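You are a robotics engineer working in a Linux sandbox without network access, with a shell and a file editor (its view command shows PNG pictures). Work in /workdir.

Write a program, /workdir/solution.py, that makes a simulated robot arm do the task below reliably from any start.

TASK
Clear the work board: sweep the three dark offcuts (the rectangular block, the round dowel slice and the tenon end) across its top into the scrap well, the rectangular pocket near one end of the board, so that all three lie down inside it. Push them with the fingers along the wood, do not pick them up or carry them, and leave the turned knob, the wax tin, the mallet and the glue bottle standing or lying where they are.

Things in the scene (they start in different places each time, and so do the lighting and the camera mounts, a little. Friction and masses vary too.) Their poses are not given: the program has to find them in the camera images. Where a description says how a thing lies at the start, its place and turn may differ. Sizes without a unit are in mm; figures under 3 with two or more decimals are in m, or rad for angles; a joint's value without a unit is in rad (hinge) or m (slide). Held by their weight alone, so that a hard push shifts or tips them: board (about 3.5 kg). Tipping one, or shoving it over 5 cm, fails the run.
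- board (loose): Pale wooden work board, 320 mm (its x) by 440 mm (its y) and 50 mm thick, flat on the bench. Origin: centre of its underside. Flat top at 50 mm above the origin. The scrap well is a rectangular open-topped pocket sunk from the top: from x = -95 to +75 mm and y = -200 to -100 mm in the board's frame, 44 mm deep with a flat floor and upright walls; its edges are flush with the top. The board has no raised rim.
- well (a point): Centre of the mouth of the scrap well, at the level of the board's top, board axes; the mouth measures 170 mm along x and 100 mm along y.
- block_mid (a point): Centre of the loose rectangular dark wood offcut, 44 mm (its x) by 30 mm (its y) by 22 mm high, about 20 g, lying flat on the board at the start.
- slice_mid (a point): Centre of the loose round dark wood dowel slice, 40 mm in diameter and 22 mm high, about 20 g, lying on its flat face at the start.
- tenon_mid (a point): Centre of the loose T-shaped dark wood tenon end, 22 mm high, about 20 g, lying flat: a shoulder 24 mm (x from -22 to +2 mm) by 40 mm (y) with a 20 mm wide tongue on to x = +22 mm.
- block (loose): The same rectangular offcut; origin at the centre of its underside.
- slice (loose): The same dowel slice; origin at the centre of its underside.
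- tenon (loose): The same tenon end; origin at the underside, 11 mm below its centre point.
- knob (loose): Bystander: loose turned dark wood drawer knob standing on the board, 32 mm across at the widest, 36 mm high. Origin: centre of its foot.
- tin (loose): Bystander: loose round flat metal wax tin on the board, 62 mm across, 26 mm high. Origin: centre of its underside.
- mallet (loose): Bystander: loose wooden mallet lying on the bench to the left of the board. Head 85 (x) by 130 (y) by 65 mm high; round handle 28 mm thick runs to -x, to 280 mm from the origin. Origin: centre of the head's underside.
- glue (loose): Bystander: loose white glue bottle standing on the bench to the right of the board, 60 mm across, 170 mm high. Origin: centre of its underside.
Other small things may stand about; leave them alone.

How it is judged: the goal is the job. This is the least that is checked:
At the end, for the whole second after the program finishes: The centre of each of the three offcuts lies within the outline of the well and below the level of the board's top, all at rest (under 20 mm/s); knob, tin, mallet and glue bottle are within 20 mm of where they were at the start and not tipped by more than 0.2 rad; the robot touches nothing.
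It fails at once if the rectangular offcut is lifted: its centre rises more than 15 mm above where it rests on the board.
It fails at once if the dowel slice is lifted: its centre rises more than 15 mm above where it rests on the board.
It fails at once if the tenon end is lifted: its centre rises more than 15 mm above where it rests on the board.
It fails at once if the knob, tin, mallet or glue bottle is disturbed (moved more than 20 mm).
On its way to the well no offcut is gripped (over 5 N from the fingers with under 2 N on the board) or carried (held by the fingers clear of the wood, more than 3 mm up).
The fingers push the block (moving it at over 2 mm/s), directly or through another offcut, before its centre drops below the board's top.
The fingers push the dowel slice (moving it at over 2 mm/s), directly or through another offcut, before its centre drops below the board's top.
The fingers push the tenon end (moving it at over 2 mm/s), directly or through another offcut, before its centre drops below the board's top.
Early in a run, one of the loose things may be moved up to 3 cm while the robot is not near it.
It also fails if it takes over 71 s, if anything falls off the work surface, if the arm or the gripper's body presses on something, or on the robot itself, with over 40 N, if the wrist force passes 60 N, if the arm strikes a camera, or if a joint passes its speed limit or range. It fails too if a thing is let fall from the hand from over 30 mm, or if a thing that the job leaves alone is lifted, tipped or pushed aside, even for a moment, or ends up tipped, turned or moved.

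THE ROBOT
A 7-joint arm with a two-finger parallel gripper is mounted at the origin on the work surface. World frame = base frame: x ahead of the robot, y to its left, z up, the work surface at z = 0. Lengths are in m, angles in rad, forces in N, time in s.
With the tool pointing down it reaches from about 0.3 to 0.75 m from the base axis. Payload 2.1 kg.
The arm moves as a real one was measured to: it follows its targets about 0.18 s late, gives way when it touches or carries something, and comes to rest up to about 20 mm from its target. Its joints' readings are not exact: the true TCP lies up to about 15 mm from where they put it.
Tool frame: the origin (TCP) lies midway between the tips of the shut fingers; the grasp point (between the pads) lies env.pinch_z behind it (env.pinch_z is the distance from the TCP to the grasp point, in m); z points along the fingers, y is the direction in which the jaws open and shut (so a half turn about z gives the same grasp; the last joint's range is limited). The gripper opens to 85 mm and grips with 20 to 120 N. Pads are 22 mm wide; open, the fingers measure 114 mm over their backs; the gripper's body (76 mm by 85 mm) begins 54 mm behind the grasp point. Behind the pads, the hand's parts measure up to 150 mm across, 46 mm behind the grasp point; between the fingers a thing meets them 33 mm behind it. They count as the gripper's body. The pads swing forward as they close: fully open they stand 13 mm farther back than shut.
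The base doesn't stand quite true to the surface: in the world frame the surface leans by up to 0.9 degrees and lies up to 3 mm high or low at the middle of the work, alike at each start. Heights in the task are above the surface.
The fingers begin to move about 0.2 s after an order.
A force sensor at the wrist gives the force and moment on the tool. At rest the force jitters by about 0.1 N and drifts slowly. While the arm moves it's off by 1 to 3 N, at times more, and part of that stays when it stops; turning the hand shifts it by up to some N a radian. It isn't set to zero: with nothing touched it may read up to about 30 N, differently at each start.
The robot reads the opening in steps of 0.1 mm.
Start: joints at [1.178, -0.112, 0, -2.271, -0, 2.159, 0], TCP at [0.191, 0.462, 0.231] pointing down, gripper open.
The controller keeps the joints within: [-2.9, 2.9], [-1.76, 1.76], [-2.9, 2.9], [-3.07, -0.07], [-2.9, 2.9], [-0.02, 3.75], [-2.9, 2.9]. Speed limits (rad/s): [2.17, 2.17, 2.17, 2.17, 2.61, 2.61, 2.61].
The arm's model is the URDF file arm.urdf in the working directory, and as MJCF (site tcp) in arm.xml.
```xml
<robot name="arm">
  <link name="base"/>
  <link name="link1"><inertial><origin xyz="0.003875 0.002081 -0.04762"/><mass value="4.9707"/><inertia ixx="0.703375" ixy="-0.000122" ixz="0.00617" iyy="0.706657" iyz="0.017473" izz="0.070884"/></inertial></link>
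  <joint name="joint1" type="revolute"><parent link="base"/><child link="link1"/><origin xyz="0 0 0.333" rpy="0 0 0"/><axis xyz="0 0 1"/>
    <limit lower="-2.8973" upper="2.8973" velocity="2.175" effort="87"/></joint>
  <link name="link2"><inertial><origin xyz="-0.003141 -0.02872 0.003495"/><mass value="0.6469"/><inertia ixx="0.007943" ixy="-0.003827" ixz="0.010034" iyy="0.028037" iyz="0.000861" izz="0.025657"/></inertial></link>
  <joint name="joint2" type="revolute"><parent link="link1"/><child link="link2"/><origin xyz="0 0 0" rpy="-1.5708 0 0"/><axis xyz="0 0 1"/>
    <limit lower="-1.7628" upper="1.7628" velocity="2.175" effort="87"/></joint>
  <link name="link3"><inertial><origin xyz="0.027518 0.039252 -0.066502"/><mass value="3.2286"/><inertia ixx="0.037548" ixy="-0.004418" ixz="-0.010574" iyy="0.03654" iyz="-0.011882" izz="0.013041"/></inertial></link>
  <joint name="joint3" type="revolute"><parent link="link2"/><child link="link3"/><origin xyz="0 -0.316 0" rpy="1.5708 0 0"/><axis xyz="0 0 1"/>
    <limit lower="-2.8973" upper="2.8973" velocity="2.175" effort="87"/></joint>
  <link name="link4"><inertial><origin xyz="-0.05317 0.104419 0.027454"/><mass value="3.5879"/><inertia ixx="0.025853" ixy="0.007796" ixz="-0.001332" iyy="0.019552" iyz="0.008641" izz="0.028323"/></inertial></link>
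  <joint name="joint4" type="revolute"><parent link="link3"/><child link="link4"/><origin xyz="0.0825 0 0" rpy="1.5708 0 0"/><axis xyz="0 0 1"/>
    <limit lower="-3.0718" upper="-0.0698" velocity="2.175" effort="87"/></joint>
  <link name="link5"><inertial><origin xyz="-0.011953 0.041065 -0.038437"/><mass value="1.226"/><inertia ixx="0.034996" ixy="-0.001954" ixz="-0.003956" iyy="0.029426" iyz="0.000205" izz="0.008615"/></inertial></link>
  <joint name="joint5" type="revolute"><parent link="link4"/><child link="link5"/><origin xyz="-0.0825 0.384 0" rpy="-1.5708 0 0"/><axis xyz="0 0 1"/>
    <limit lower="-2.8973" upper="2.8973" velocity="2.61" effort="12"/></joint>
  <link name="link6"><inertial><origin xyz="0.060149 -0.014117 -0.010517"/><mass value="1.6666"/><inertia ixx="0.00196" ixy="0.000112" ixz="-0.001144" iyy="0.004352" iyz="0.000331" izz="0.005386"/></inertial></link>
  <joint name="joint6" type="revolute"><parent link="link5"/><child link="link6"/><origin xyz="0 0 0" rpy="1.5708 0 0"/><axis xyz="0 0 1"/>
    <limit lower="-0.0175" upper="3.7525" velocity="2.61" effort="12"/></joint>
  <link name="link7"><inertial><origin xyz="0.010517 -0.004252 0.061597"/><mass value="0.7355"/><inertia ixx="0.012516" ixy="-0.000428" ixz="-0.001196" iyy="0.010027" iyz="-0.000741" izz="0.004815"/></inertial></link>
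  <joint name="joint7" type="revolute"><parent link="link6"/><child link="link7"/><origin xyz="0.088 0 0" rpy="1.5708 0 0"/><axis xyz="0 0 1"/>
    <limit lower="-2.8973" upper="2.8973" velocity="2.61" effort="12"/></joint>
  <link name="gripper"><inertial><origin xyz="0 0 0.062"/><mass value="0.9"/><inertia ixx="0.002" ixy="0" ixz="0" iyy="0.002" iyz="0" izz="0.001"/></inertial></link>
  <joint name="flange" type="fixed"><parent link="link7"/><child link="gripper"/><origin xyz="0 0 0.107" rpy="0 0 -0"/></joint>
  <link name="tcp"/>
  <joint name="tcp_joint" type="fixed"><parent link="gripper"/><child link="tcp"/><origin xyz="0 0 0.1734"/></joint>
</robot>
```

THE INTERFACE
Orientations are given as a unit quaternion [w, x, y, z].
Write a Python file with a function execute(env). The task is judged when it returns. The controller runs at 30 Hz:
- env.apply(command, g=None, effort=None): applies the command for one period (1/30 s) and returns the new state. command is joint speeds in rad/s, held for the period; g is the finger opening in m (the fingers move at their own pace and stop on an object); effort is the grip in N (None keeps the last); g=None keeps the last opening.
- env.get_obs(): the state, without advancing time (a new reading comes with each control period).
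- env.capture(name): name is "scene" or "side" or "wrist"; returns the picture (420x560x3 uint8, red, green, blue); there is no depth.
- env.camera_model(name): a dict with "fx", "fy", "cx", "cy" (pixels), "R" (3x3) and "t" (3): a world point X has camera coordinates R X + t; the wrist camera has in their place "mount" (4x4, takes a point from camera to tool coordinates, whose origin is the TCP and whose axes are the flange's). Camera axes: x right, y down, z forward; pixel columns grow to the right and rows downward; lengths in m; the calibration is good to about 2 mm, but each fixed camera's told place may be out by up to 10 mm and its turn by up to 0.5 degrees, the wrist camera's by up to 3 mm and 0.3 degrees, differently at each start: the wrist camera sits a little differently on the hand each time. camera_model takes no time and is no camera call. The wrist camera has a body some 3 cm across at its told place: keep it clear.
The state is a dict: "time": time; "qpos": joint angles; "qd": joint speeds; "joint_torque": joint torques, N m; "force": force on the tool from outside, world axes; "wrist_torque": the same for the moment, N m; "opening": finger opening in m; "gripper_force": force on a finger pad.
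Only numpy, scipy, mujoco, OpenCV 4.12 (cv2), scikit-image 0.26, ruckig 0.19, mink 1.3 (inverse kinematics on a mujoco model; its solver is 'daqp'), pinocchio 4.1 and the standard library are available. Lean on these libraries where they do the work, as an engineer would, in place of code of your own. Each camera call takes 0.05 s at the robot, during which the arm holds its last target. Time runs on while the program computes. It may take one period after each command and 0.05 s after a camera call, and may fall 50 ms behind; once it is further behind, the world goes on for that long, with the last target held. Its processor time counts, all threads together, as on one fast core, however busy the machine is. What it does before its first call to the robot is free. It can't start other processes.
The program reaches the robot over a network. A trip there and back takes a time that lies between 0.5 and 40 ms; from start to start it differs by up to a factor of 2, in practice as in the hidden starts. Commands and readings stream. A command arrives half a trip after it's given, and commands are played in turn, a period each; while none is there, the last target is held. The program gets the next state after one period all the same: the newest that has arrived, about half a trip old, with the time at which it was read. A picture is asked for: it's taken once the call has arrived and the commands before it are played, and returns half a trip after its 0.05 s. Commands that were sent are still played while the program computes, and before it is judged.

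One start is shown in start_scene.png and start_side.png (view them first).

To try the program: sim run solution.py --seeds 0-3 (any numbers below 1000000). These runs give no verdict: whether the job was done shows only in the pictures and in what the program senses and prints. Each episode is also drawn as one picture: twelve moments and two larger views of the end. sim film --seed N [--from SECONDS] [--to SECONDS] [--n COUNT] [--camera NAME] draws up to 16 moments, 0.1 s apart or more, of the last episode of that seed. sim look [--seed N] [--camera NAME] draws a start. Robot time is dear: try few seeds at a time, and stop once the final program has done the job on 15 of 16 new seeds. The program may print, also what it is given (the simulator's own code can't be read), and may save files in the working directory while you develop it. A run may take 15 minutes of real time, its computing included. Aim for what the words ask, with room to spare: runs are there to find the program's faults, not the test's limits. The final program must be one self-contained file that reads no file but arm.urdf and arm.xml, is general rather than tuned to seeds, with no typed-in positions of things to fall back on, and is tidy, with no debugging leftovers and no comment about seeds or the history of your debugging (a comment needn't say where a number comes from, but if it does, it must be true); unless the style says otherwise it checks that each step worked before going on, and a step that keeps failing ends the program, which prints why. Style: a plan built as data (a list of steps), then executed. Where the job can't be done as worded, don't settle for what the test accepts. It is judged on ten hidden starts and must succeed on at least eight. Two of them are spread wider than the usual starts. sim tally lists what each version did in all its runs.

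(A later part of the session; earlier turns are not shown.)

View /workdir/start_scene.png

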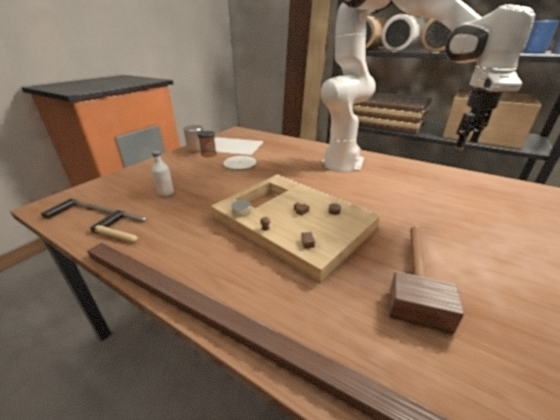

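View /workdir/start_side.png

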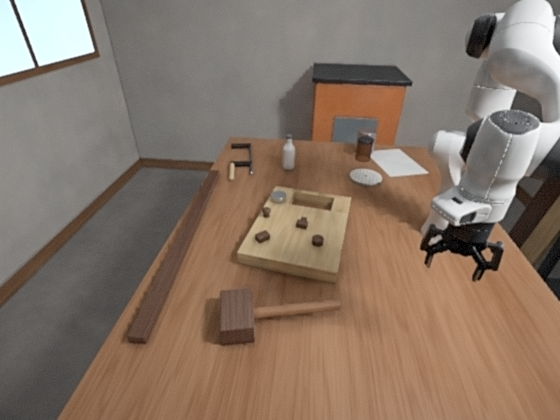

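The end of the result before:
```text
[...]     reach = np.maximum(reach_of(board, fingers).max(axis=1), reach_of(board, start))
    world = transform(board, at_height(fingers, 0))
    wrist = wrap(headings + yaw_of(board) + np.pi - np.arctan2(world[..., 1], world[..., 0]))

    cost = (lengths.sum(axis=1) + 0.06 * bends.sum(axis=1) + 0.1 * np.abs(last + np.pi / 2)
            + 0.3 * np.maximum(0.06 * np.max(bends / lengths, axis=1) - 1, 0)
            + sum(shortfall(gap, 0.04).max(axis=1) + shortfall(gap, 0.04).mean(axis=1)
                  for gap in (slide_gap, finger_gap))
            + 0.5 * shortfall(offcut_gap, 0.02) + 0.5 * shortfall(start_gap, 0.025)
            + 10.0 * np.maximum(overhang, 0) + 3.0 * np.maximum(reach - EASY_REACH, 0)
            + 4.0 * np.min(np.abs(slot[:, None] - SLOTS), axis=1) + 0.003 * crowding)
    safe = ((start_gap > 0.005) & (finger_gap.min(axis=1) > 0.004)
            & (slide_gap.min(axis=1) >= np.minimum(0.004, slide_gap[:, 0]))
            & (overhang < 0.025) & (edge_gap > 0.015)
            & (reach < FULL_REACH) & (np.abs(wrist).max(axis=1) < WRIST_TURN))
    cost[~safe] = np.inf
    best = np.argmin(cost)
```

```bash
cd /workdir; sim run solution.py --seeds 100-105
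```

```text
seed 100: ran (49.62 s, 1.18 s of it while the program computed)
  peaks (forces smoothed over 0.04 s; joint_speed as a share of its limit): {'wrist_N': 9.07, 'joint_speed': 0.67}
  printed:
    26.2 s: swept the block over the well's edge
    37.7 s: swept the slice over the well's edge
    47.5 s: swept the tenon over the well's edge
    Done after 48.2 s.
seed 101: ran (51.92 s, 1.21 s of it while the program computed)
  peaks (forces smoothed over 0.04 s; joint_speed as a share of its limit): {'wrist_N': 9.58, 'joint_speed': 0.66}
  printed:
    28.6 s: swept the tenon over the well's edge
    38.5 s: swept the slice over the well's edge
    49.8 s: swept the block over the well's edge
    Done after 50.5 s.
seed 102: ran (51.94 s, 1.21 s of it while the program computed)
  peaks (forces smoothed over 0.04 s; joint_speed as a share of its limit): {'wrist_N': 9.23, 'joint_speed': 0.64}
  printed:
    25.6 s: swept the tenon over the well's edge
    37.8 s: swept the slice over the well's edge
    49.6 s: swept the block over the well's edge
    Done after 50.5 s.
seed 103: ran (50.93 s, 1.2 s of it while the program computed)
  peaks (forces smoothed over 0.04 s; joint_speed as a share of its limit): {'wrist_N': 9.48, 'joint_speed': 0.65}
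  printed:
    25.8 s: swept the slice over the well's edge
    38.0 s: swept the block over the well's edge
    48.6 s: swept the tenon over the well's edge
    Done after 49.5 s.
seed 104: ran (54.53 s, 1.18 s of it while the program computed)
  peaks (forces smoothed over 0.04 s; joint_speed as a share of its limit): {'wrist_N': 9.52, 'joint_speed': 0.65}
  printed:
    28.3 s: swept the tenon over the well's edge
    38.4 s: swept the slice over the well's edge
    52.4 s: swept the block over the well's edge
    Done after 53.1 s.
seed 105: ran (52.63 s, 1.18 s of it while the program computed)
  peaks (forces smoothed over 0.04 s; joint_speed as a share of its limit): {'wrist_N': 6.48, 'joint_speed': 0.65}
  printed:
    25.8 s: swept the slice over the well's edge
    38.0 s: swept the block over the well's edge
    50.5 s: swept the tenon over the well's edge
    Done after 51.2 s.
seed 100 drawn, picture: /workdir/pics/film_27_100.png
seed 101 drawn, picture: /workdir/pics/film_27_101.png
seed 102 drawn, picture: /workdir/pics/film_27_102.png
seed 103 drawn, picture: /workdir/pics/film_27_103.png
seed 104 drawn, picture: /workdir/pics/film_27_104.png
seed 105 drawn, picture: /workdir/pics/film_27_105.png
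6 run
```

```bash
cd /workdir; cat > ends.py <<'E'
import cv2,sys,numpy as np
r=[]
for f in sys.argv[1:]:
    im=cv2.imread(f); a=cv2.resize(im[690:960,100:480],None,fx=1.6,fy=1.6,interpolation=cv2.INTER_CUBIC)
    b=np.hstack([cv2.resize(im[0:225,0:300][50:200,40:270],(304,198)),cv2.resize(im[450:675,900:1200][50:200,40:270],(304,198))])
    x=np.vstack([a,b]); cv2.putText(x,f[-7:-4],(5,25),0,.8,(255,255,255),2); r.append(x)
while len(r)%3: r.append(r[0]*0)
cv2.imwrite('m.png',np.vstack([np.hstack(r[i:i+3]) for i in range(0,len(r),3)]))
E
python ends.py pics/film_27_10?.png
```

View /workdir/m.png

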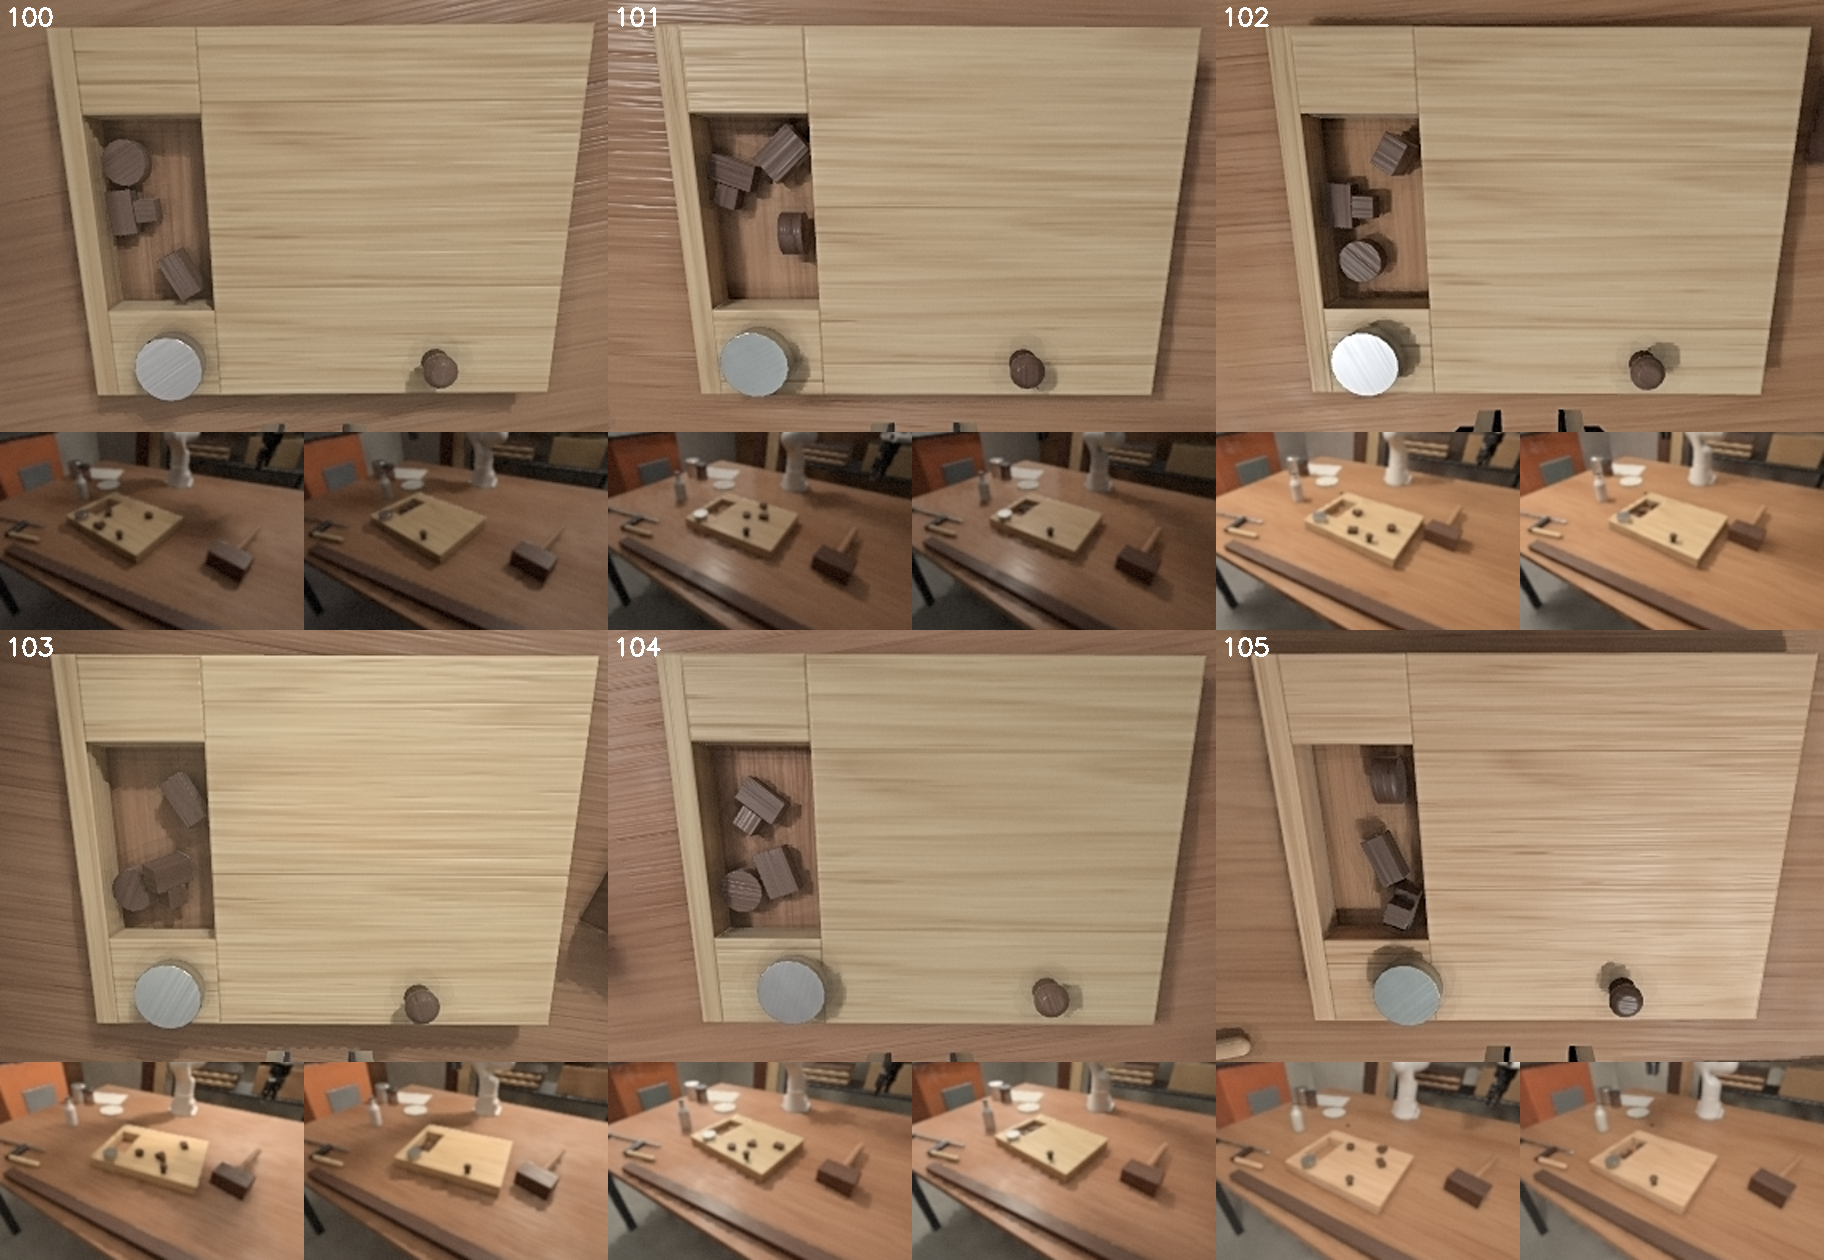

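```bash
cd /workdir; sim run solution.py --seeds 106-110 | grep -v drawn;  sim run solution.py --seeds 111-115 | grep -v drawn; python ends.py pics/film_*_10[6-9].png pics/film_*_110.png; cp m.png m2.png; python ends.py pics/film_*_11[1-5].png; sim tally
```

View /workdir/m2.png

View /workdir/m.png

```text
seed 106: ran (51.69 s, 1.19 s of it while the program computed)
  peaks (forces smoothed over 0.04 s; joint_speed as a share of its limit): {'wrist_N': 7.82, 'joint_speed': 0.64}
  printed:
    28.9 s: swept the block over the well's edge
    38.8 s: swept the slice over the well's edge
    49.7 s: swept the tenon over the well's edge
    Done after 50.3 s.
seed 107: ran (50.07 s, 1.2 s of it while the program computed)
  peaks (forces smoothed over 0.04 s; joint_speed as a share of its limit): {'wrist_N': 14.6, 'joint_speed': 0.67}
  printed:
    27.4 s: swept the block over the well's edge
    38.5 s: swept the slice over the well's edge
    48.0 s: swept the tenon over the well's edge
    Done after 48.7 s.
seed 108: ran (47.44 s, 1.16 s of it while the program computed)
  peaks (forces smoothed over 0.04 s; joint_speed as a share of its limit): {'wrist_N': 9.58, 'joint_speed': 0.66}
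  printed:
    25.6 s: swept the block over the well's edge
    34.2 s: swept the tenon over the well's edge
    45.4 s: swept the slice over the well's edge
    Done after 46.0 s.
seed 109: ran (51.05 s, 1.16 s of it while the program computed)
  peaks (forces smoothed over 0.04 s; joint_speed as a share of its limit): {'wrist_N': 12.54, 'joint_speed': 0.65}
  printed:
    26.1 s: swept the block over the well's edge
    38.1 s: swept the tenon over the well's edge
    49.0 s: swept the slice over the well's edge
    Done after 49.6 s.
seed 110: ran (56.32 s, 1.21 s of it while the program computed)
  peaks (forces smoothed over 0.04 s; joint_speed as a share of its limit): {'wrist_N': 10.04, 'joint_speed': 0.69}
  printed:
    27.9 s: swept the slice over the well's edge
    40.7 s: swept the block over the well's edge
    54.3 s: swept the tenon over the well's edge
    Done after 54.9 s.
5 run
seed 111: ran (49.03 s, 1.17 s of it while the program computed)
  peaks (forces smoothed over 0.04 s; joint_speed as a share of its limit): {'wrist_N': 10.59, 'joint_speed': 0.68}
  printed:
    25.8 s: swept the block over the well's edge
    36.2 s: swept the tenon over the well's edge
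    47.0 s: swept the slice over the well's edge
    Done after 47.6 s.
seed 112: ran (55.08 s, 1.22 s of it while the program computed)
  peaks (forces smoothed over 0.04 s; joint_speed as a share of its limit): {'wrist_N': 10.76, 'joint_speed': 0.64}
  printed:
    27.3 s: swept the block over the well's edge
    39.0 s: swept the tenon over the well's edge
    52.8 s: swept the slice over the well's edge
    Done after 53.7 s.
seed 113: ran (49.94 s, 1.18 s of it while the program computed)
  peaks (forces smoothed over 0.04 s; joint_speed as a share of its limit): {'wrist_N': 10.04, 'joint_speed': 0.65}
  printed:
    27.7 s: swept the slice over the well's edge
    36.5 s: swept the block over the well's edge
    47.9 s: swept the tenon over the well's edge
    Done after 48.5 s.
seed 114: ran (50.73 s, 1.23 s of it while the program computed)
  peaks (forces smoothed over 0.04 s; joint_speed as a share of its limit): {'wrist_N': 10.16, 'joint_speed': 0.67}
  printed:
    26.5 s: swept the block over the well's edge
    36.4 s: swept the tenon over the well's edge
    48.7 s: swept the slice over the well's edge
    Done after 49.3 s.
seed 115: ran (51.26 s, 1.18 s of it while the program computed)
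  peaks (forces smoothed over 0.04 s; joint_speed as a share of its limit): {'wrist_N': 9.55, 'joint_speed': 0.68}
  printed:
    28.5 s: swept the tenon over the well's edge
    37.6 s: swept the slice over the well's edge
    49.3 s: swept the block over the well's edge
    Done after 49.8 s.
5 run
version 1, p0.py: 1 runs, on seeds 0; peak wrist force 0 N, highest fall 0 mm, largest shift of a thing to be left alone 0 mm
version 2, p1.py: 3 runs, on seeds 0-2; peak wrist force 3 N, highest fall 0 mm, largest shift of a thing to be left alone 0 mm
version 3, p2.py: 7 runs, on seeds 1-7; peak wrist force 2 N, highest fall 0 mm, largest shift of a thing to be left alone 0 mm
version 4, dev.py: 2 runs, on seeds 0-1; peak wrist force 12 N, highest fall 8 mm, largest shift of a thing to be left alone 0 mm
version 5, dev.py: 3 runs, on seeds 2-4; peak wrist force 26 N, highest fall 11 mm, largest shift of a thing to be left alone 0 mm
version 6, dev.py: 4 runs, on seeds 2,5-7; peak wrist force 17 N, highest fall 13 mm, largest shift of a thing to be left alone 0 mm
version 7, inj.py: 1 runs, on seeds 8; peak wrist force 10 N, highest fall 8 mm, largest shift of a thing to be left alone 0 mm
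version 8, solution.py as it stands: 16 runs, on seeds 100-115; peak wrist force 15 N, highest fall 12 mm, largest shift of a thing to be left alone 0 mm
```

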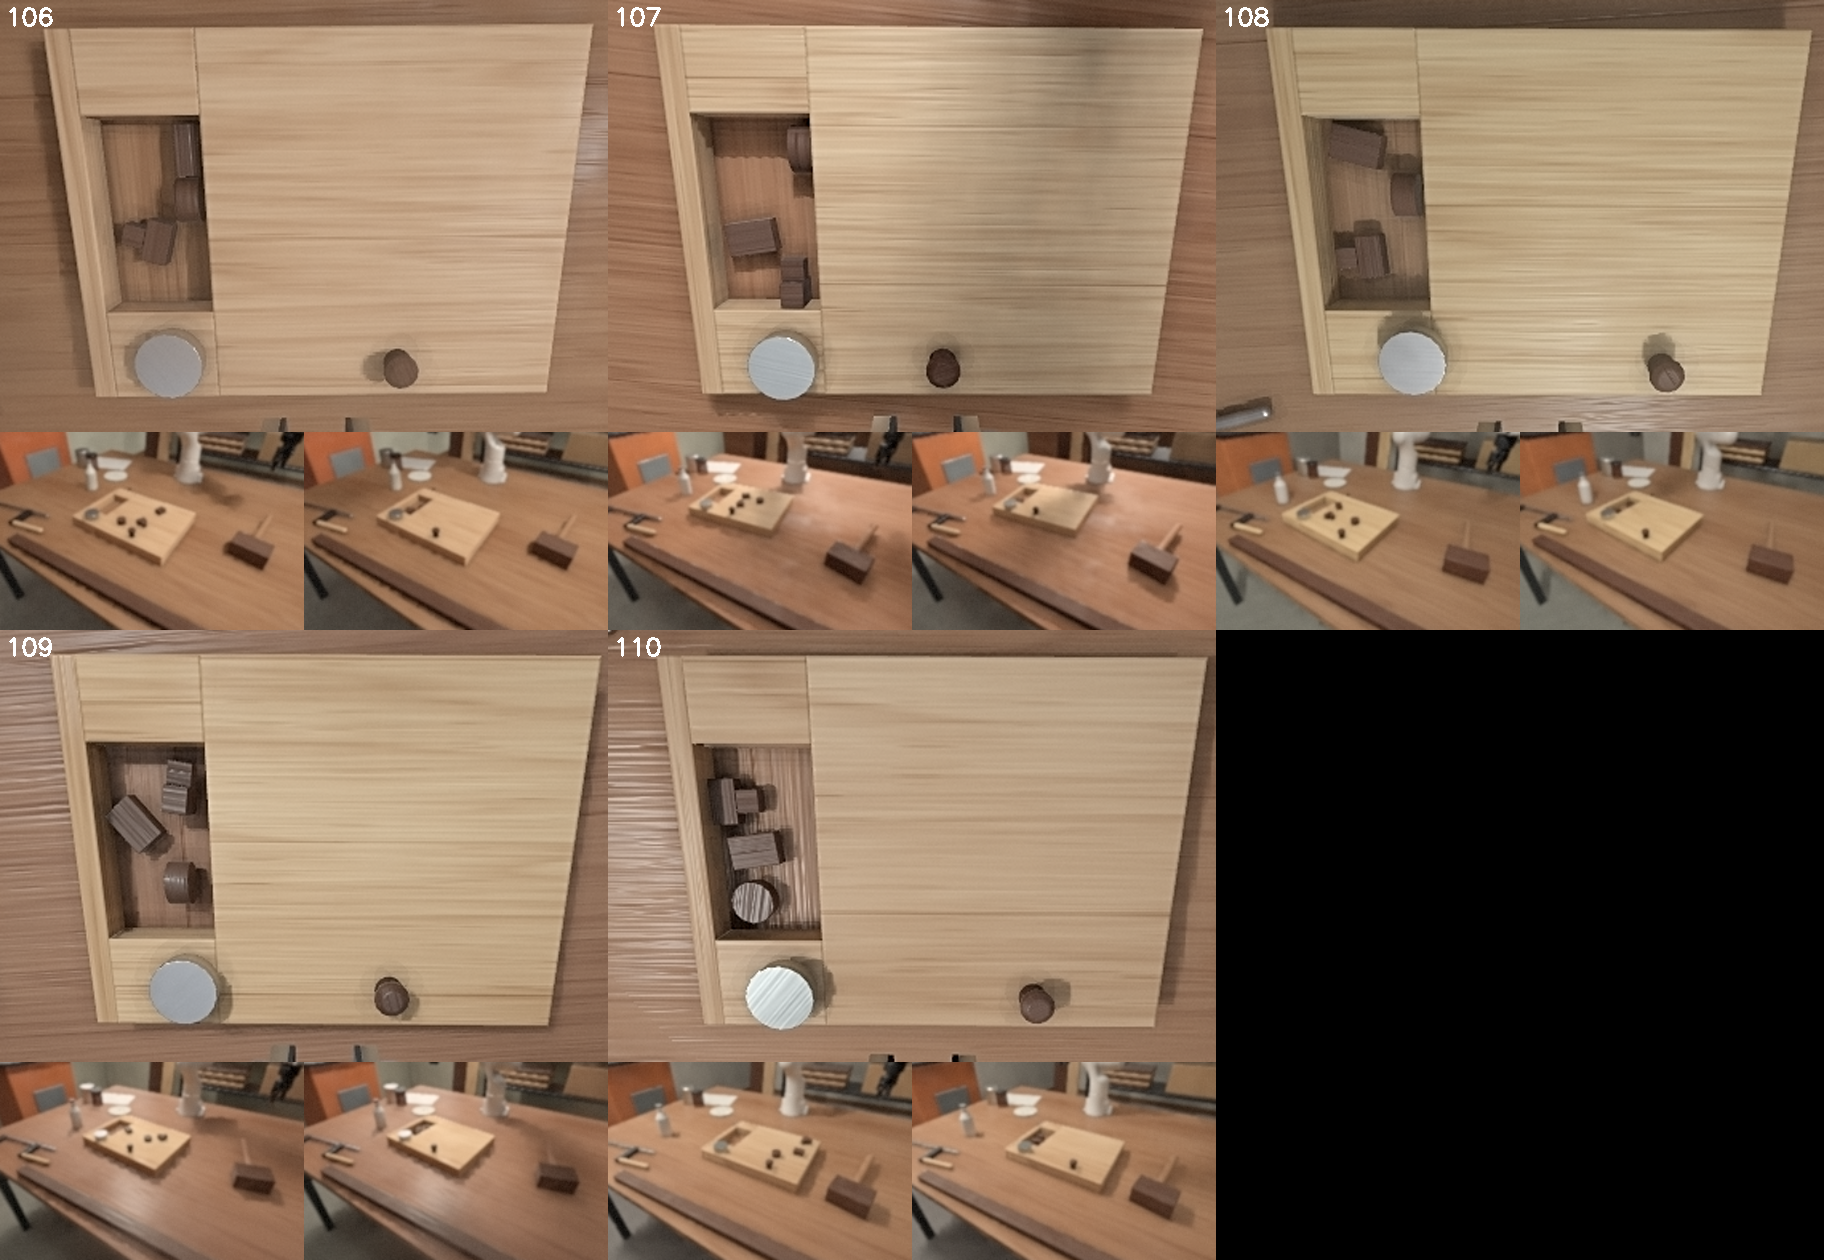

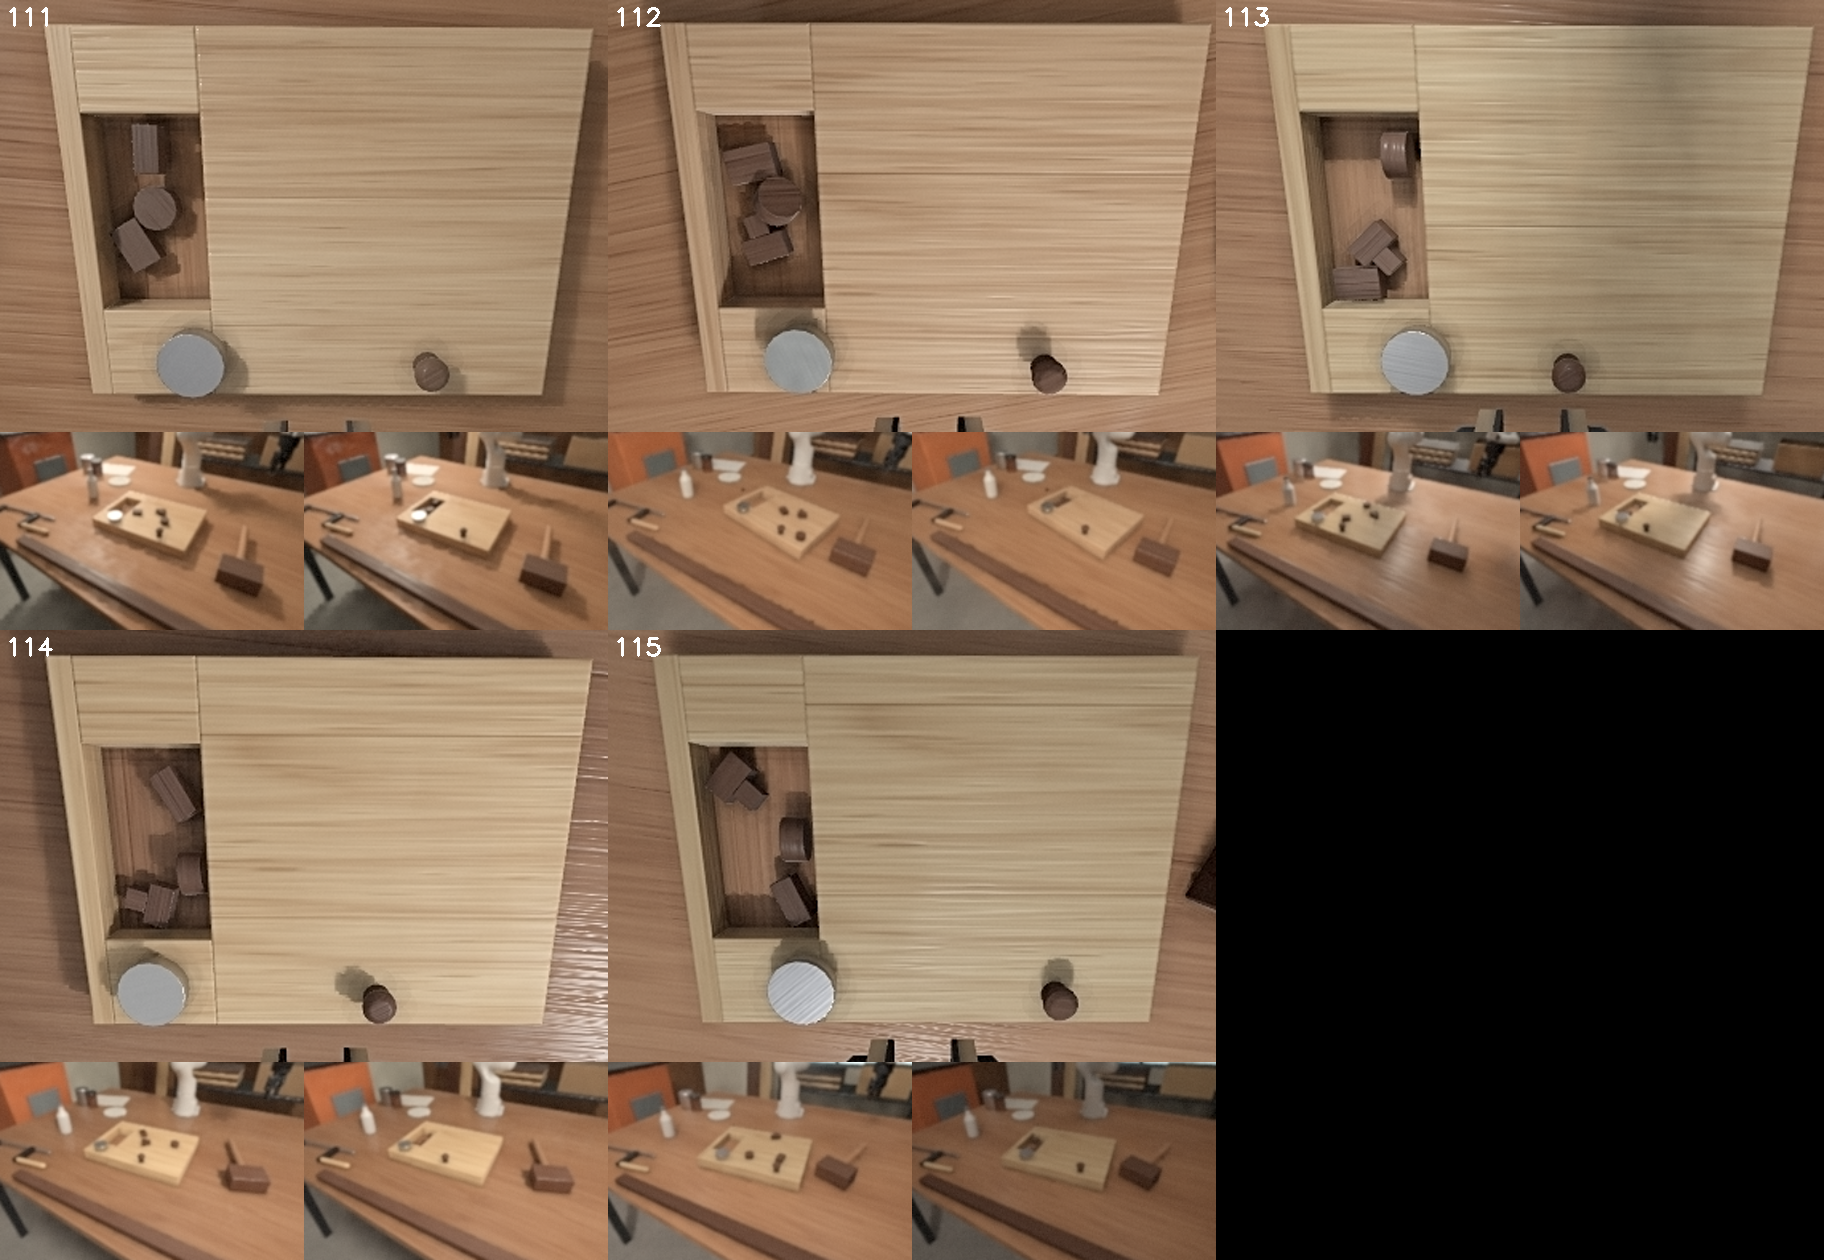

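```bash
cd /workdir; python - <<'E'
import cv2,glob,numpy as np
r=[]
for s in (103,111,112):
    im=cv2.imread(glob.glob(f'pics/film_*_{s}.png')[0])
    a=cv2.resize(im[745:895,130:250],(480,600),interpolation=cv2.INTER_CUBIC)
    b=cv2.resize(im[835:925,840:1000],(480,270),interpolation=cv2.INTER_CUBIC)
    r.append(np.clip(np.vstack([a,b])*1.4,0,255).astype(np.uint8))
cv2.imwrite('m.png',np.hstack(r))
E
mkdir -p scratch; mv d m2.png sur.npy $(ls *.py | grep -v solution.py) scratch/; ls
```

View /workdir/m.png

```text
arm.urdf
arm.xml
m.png
pics
scratch
solution.py
start_scene.png
start_side.png
```

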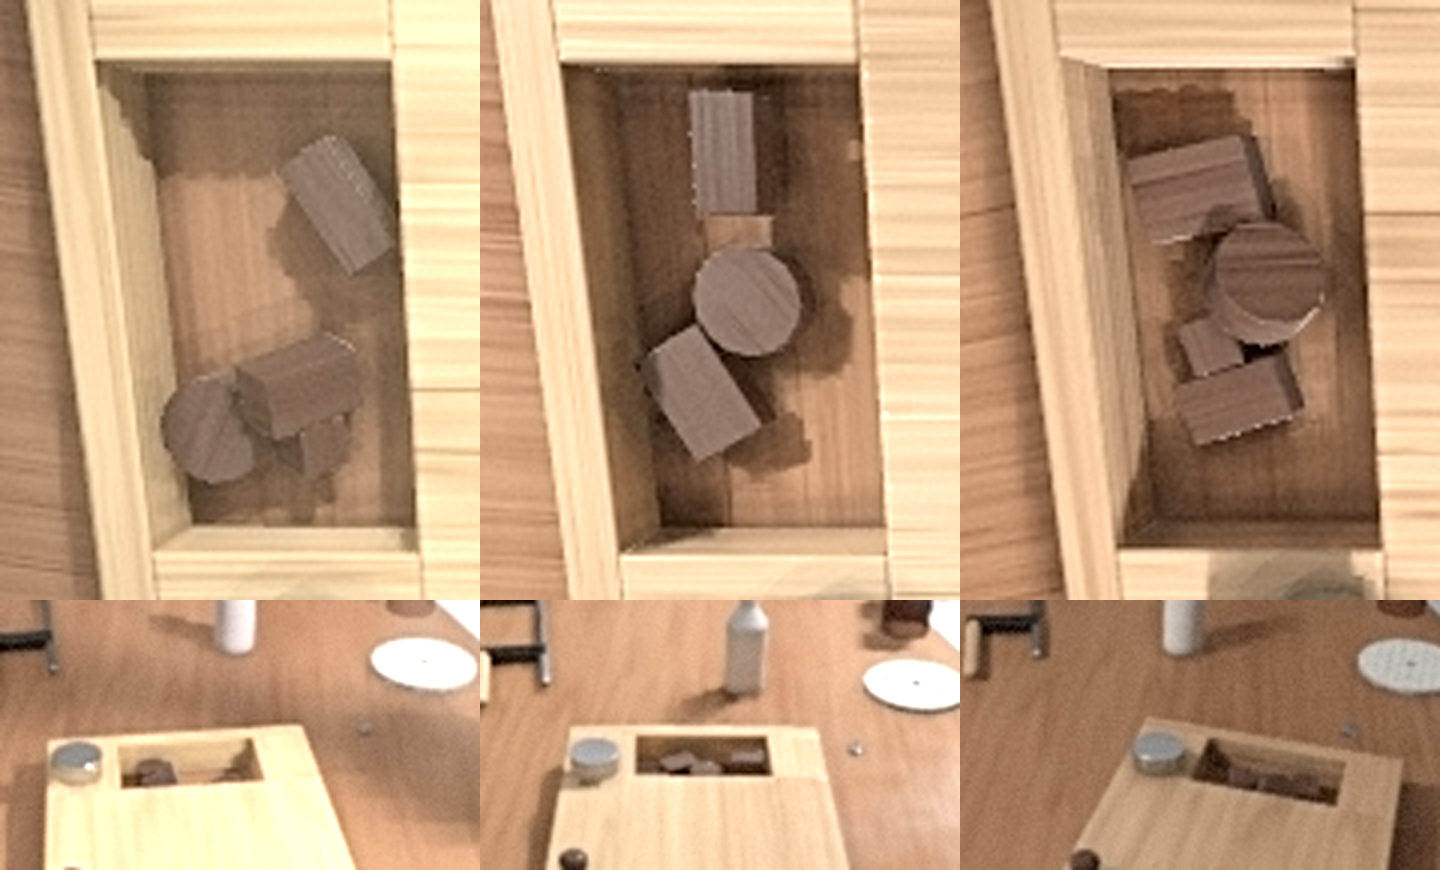

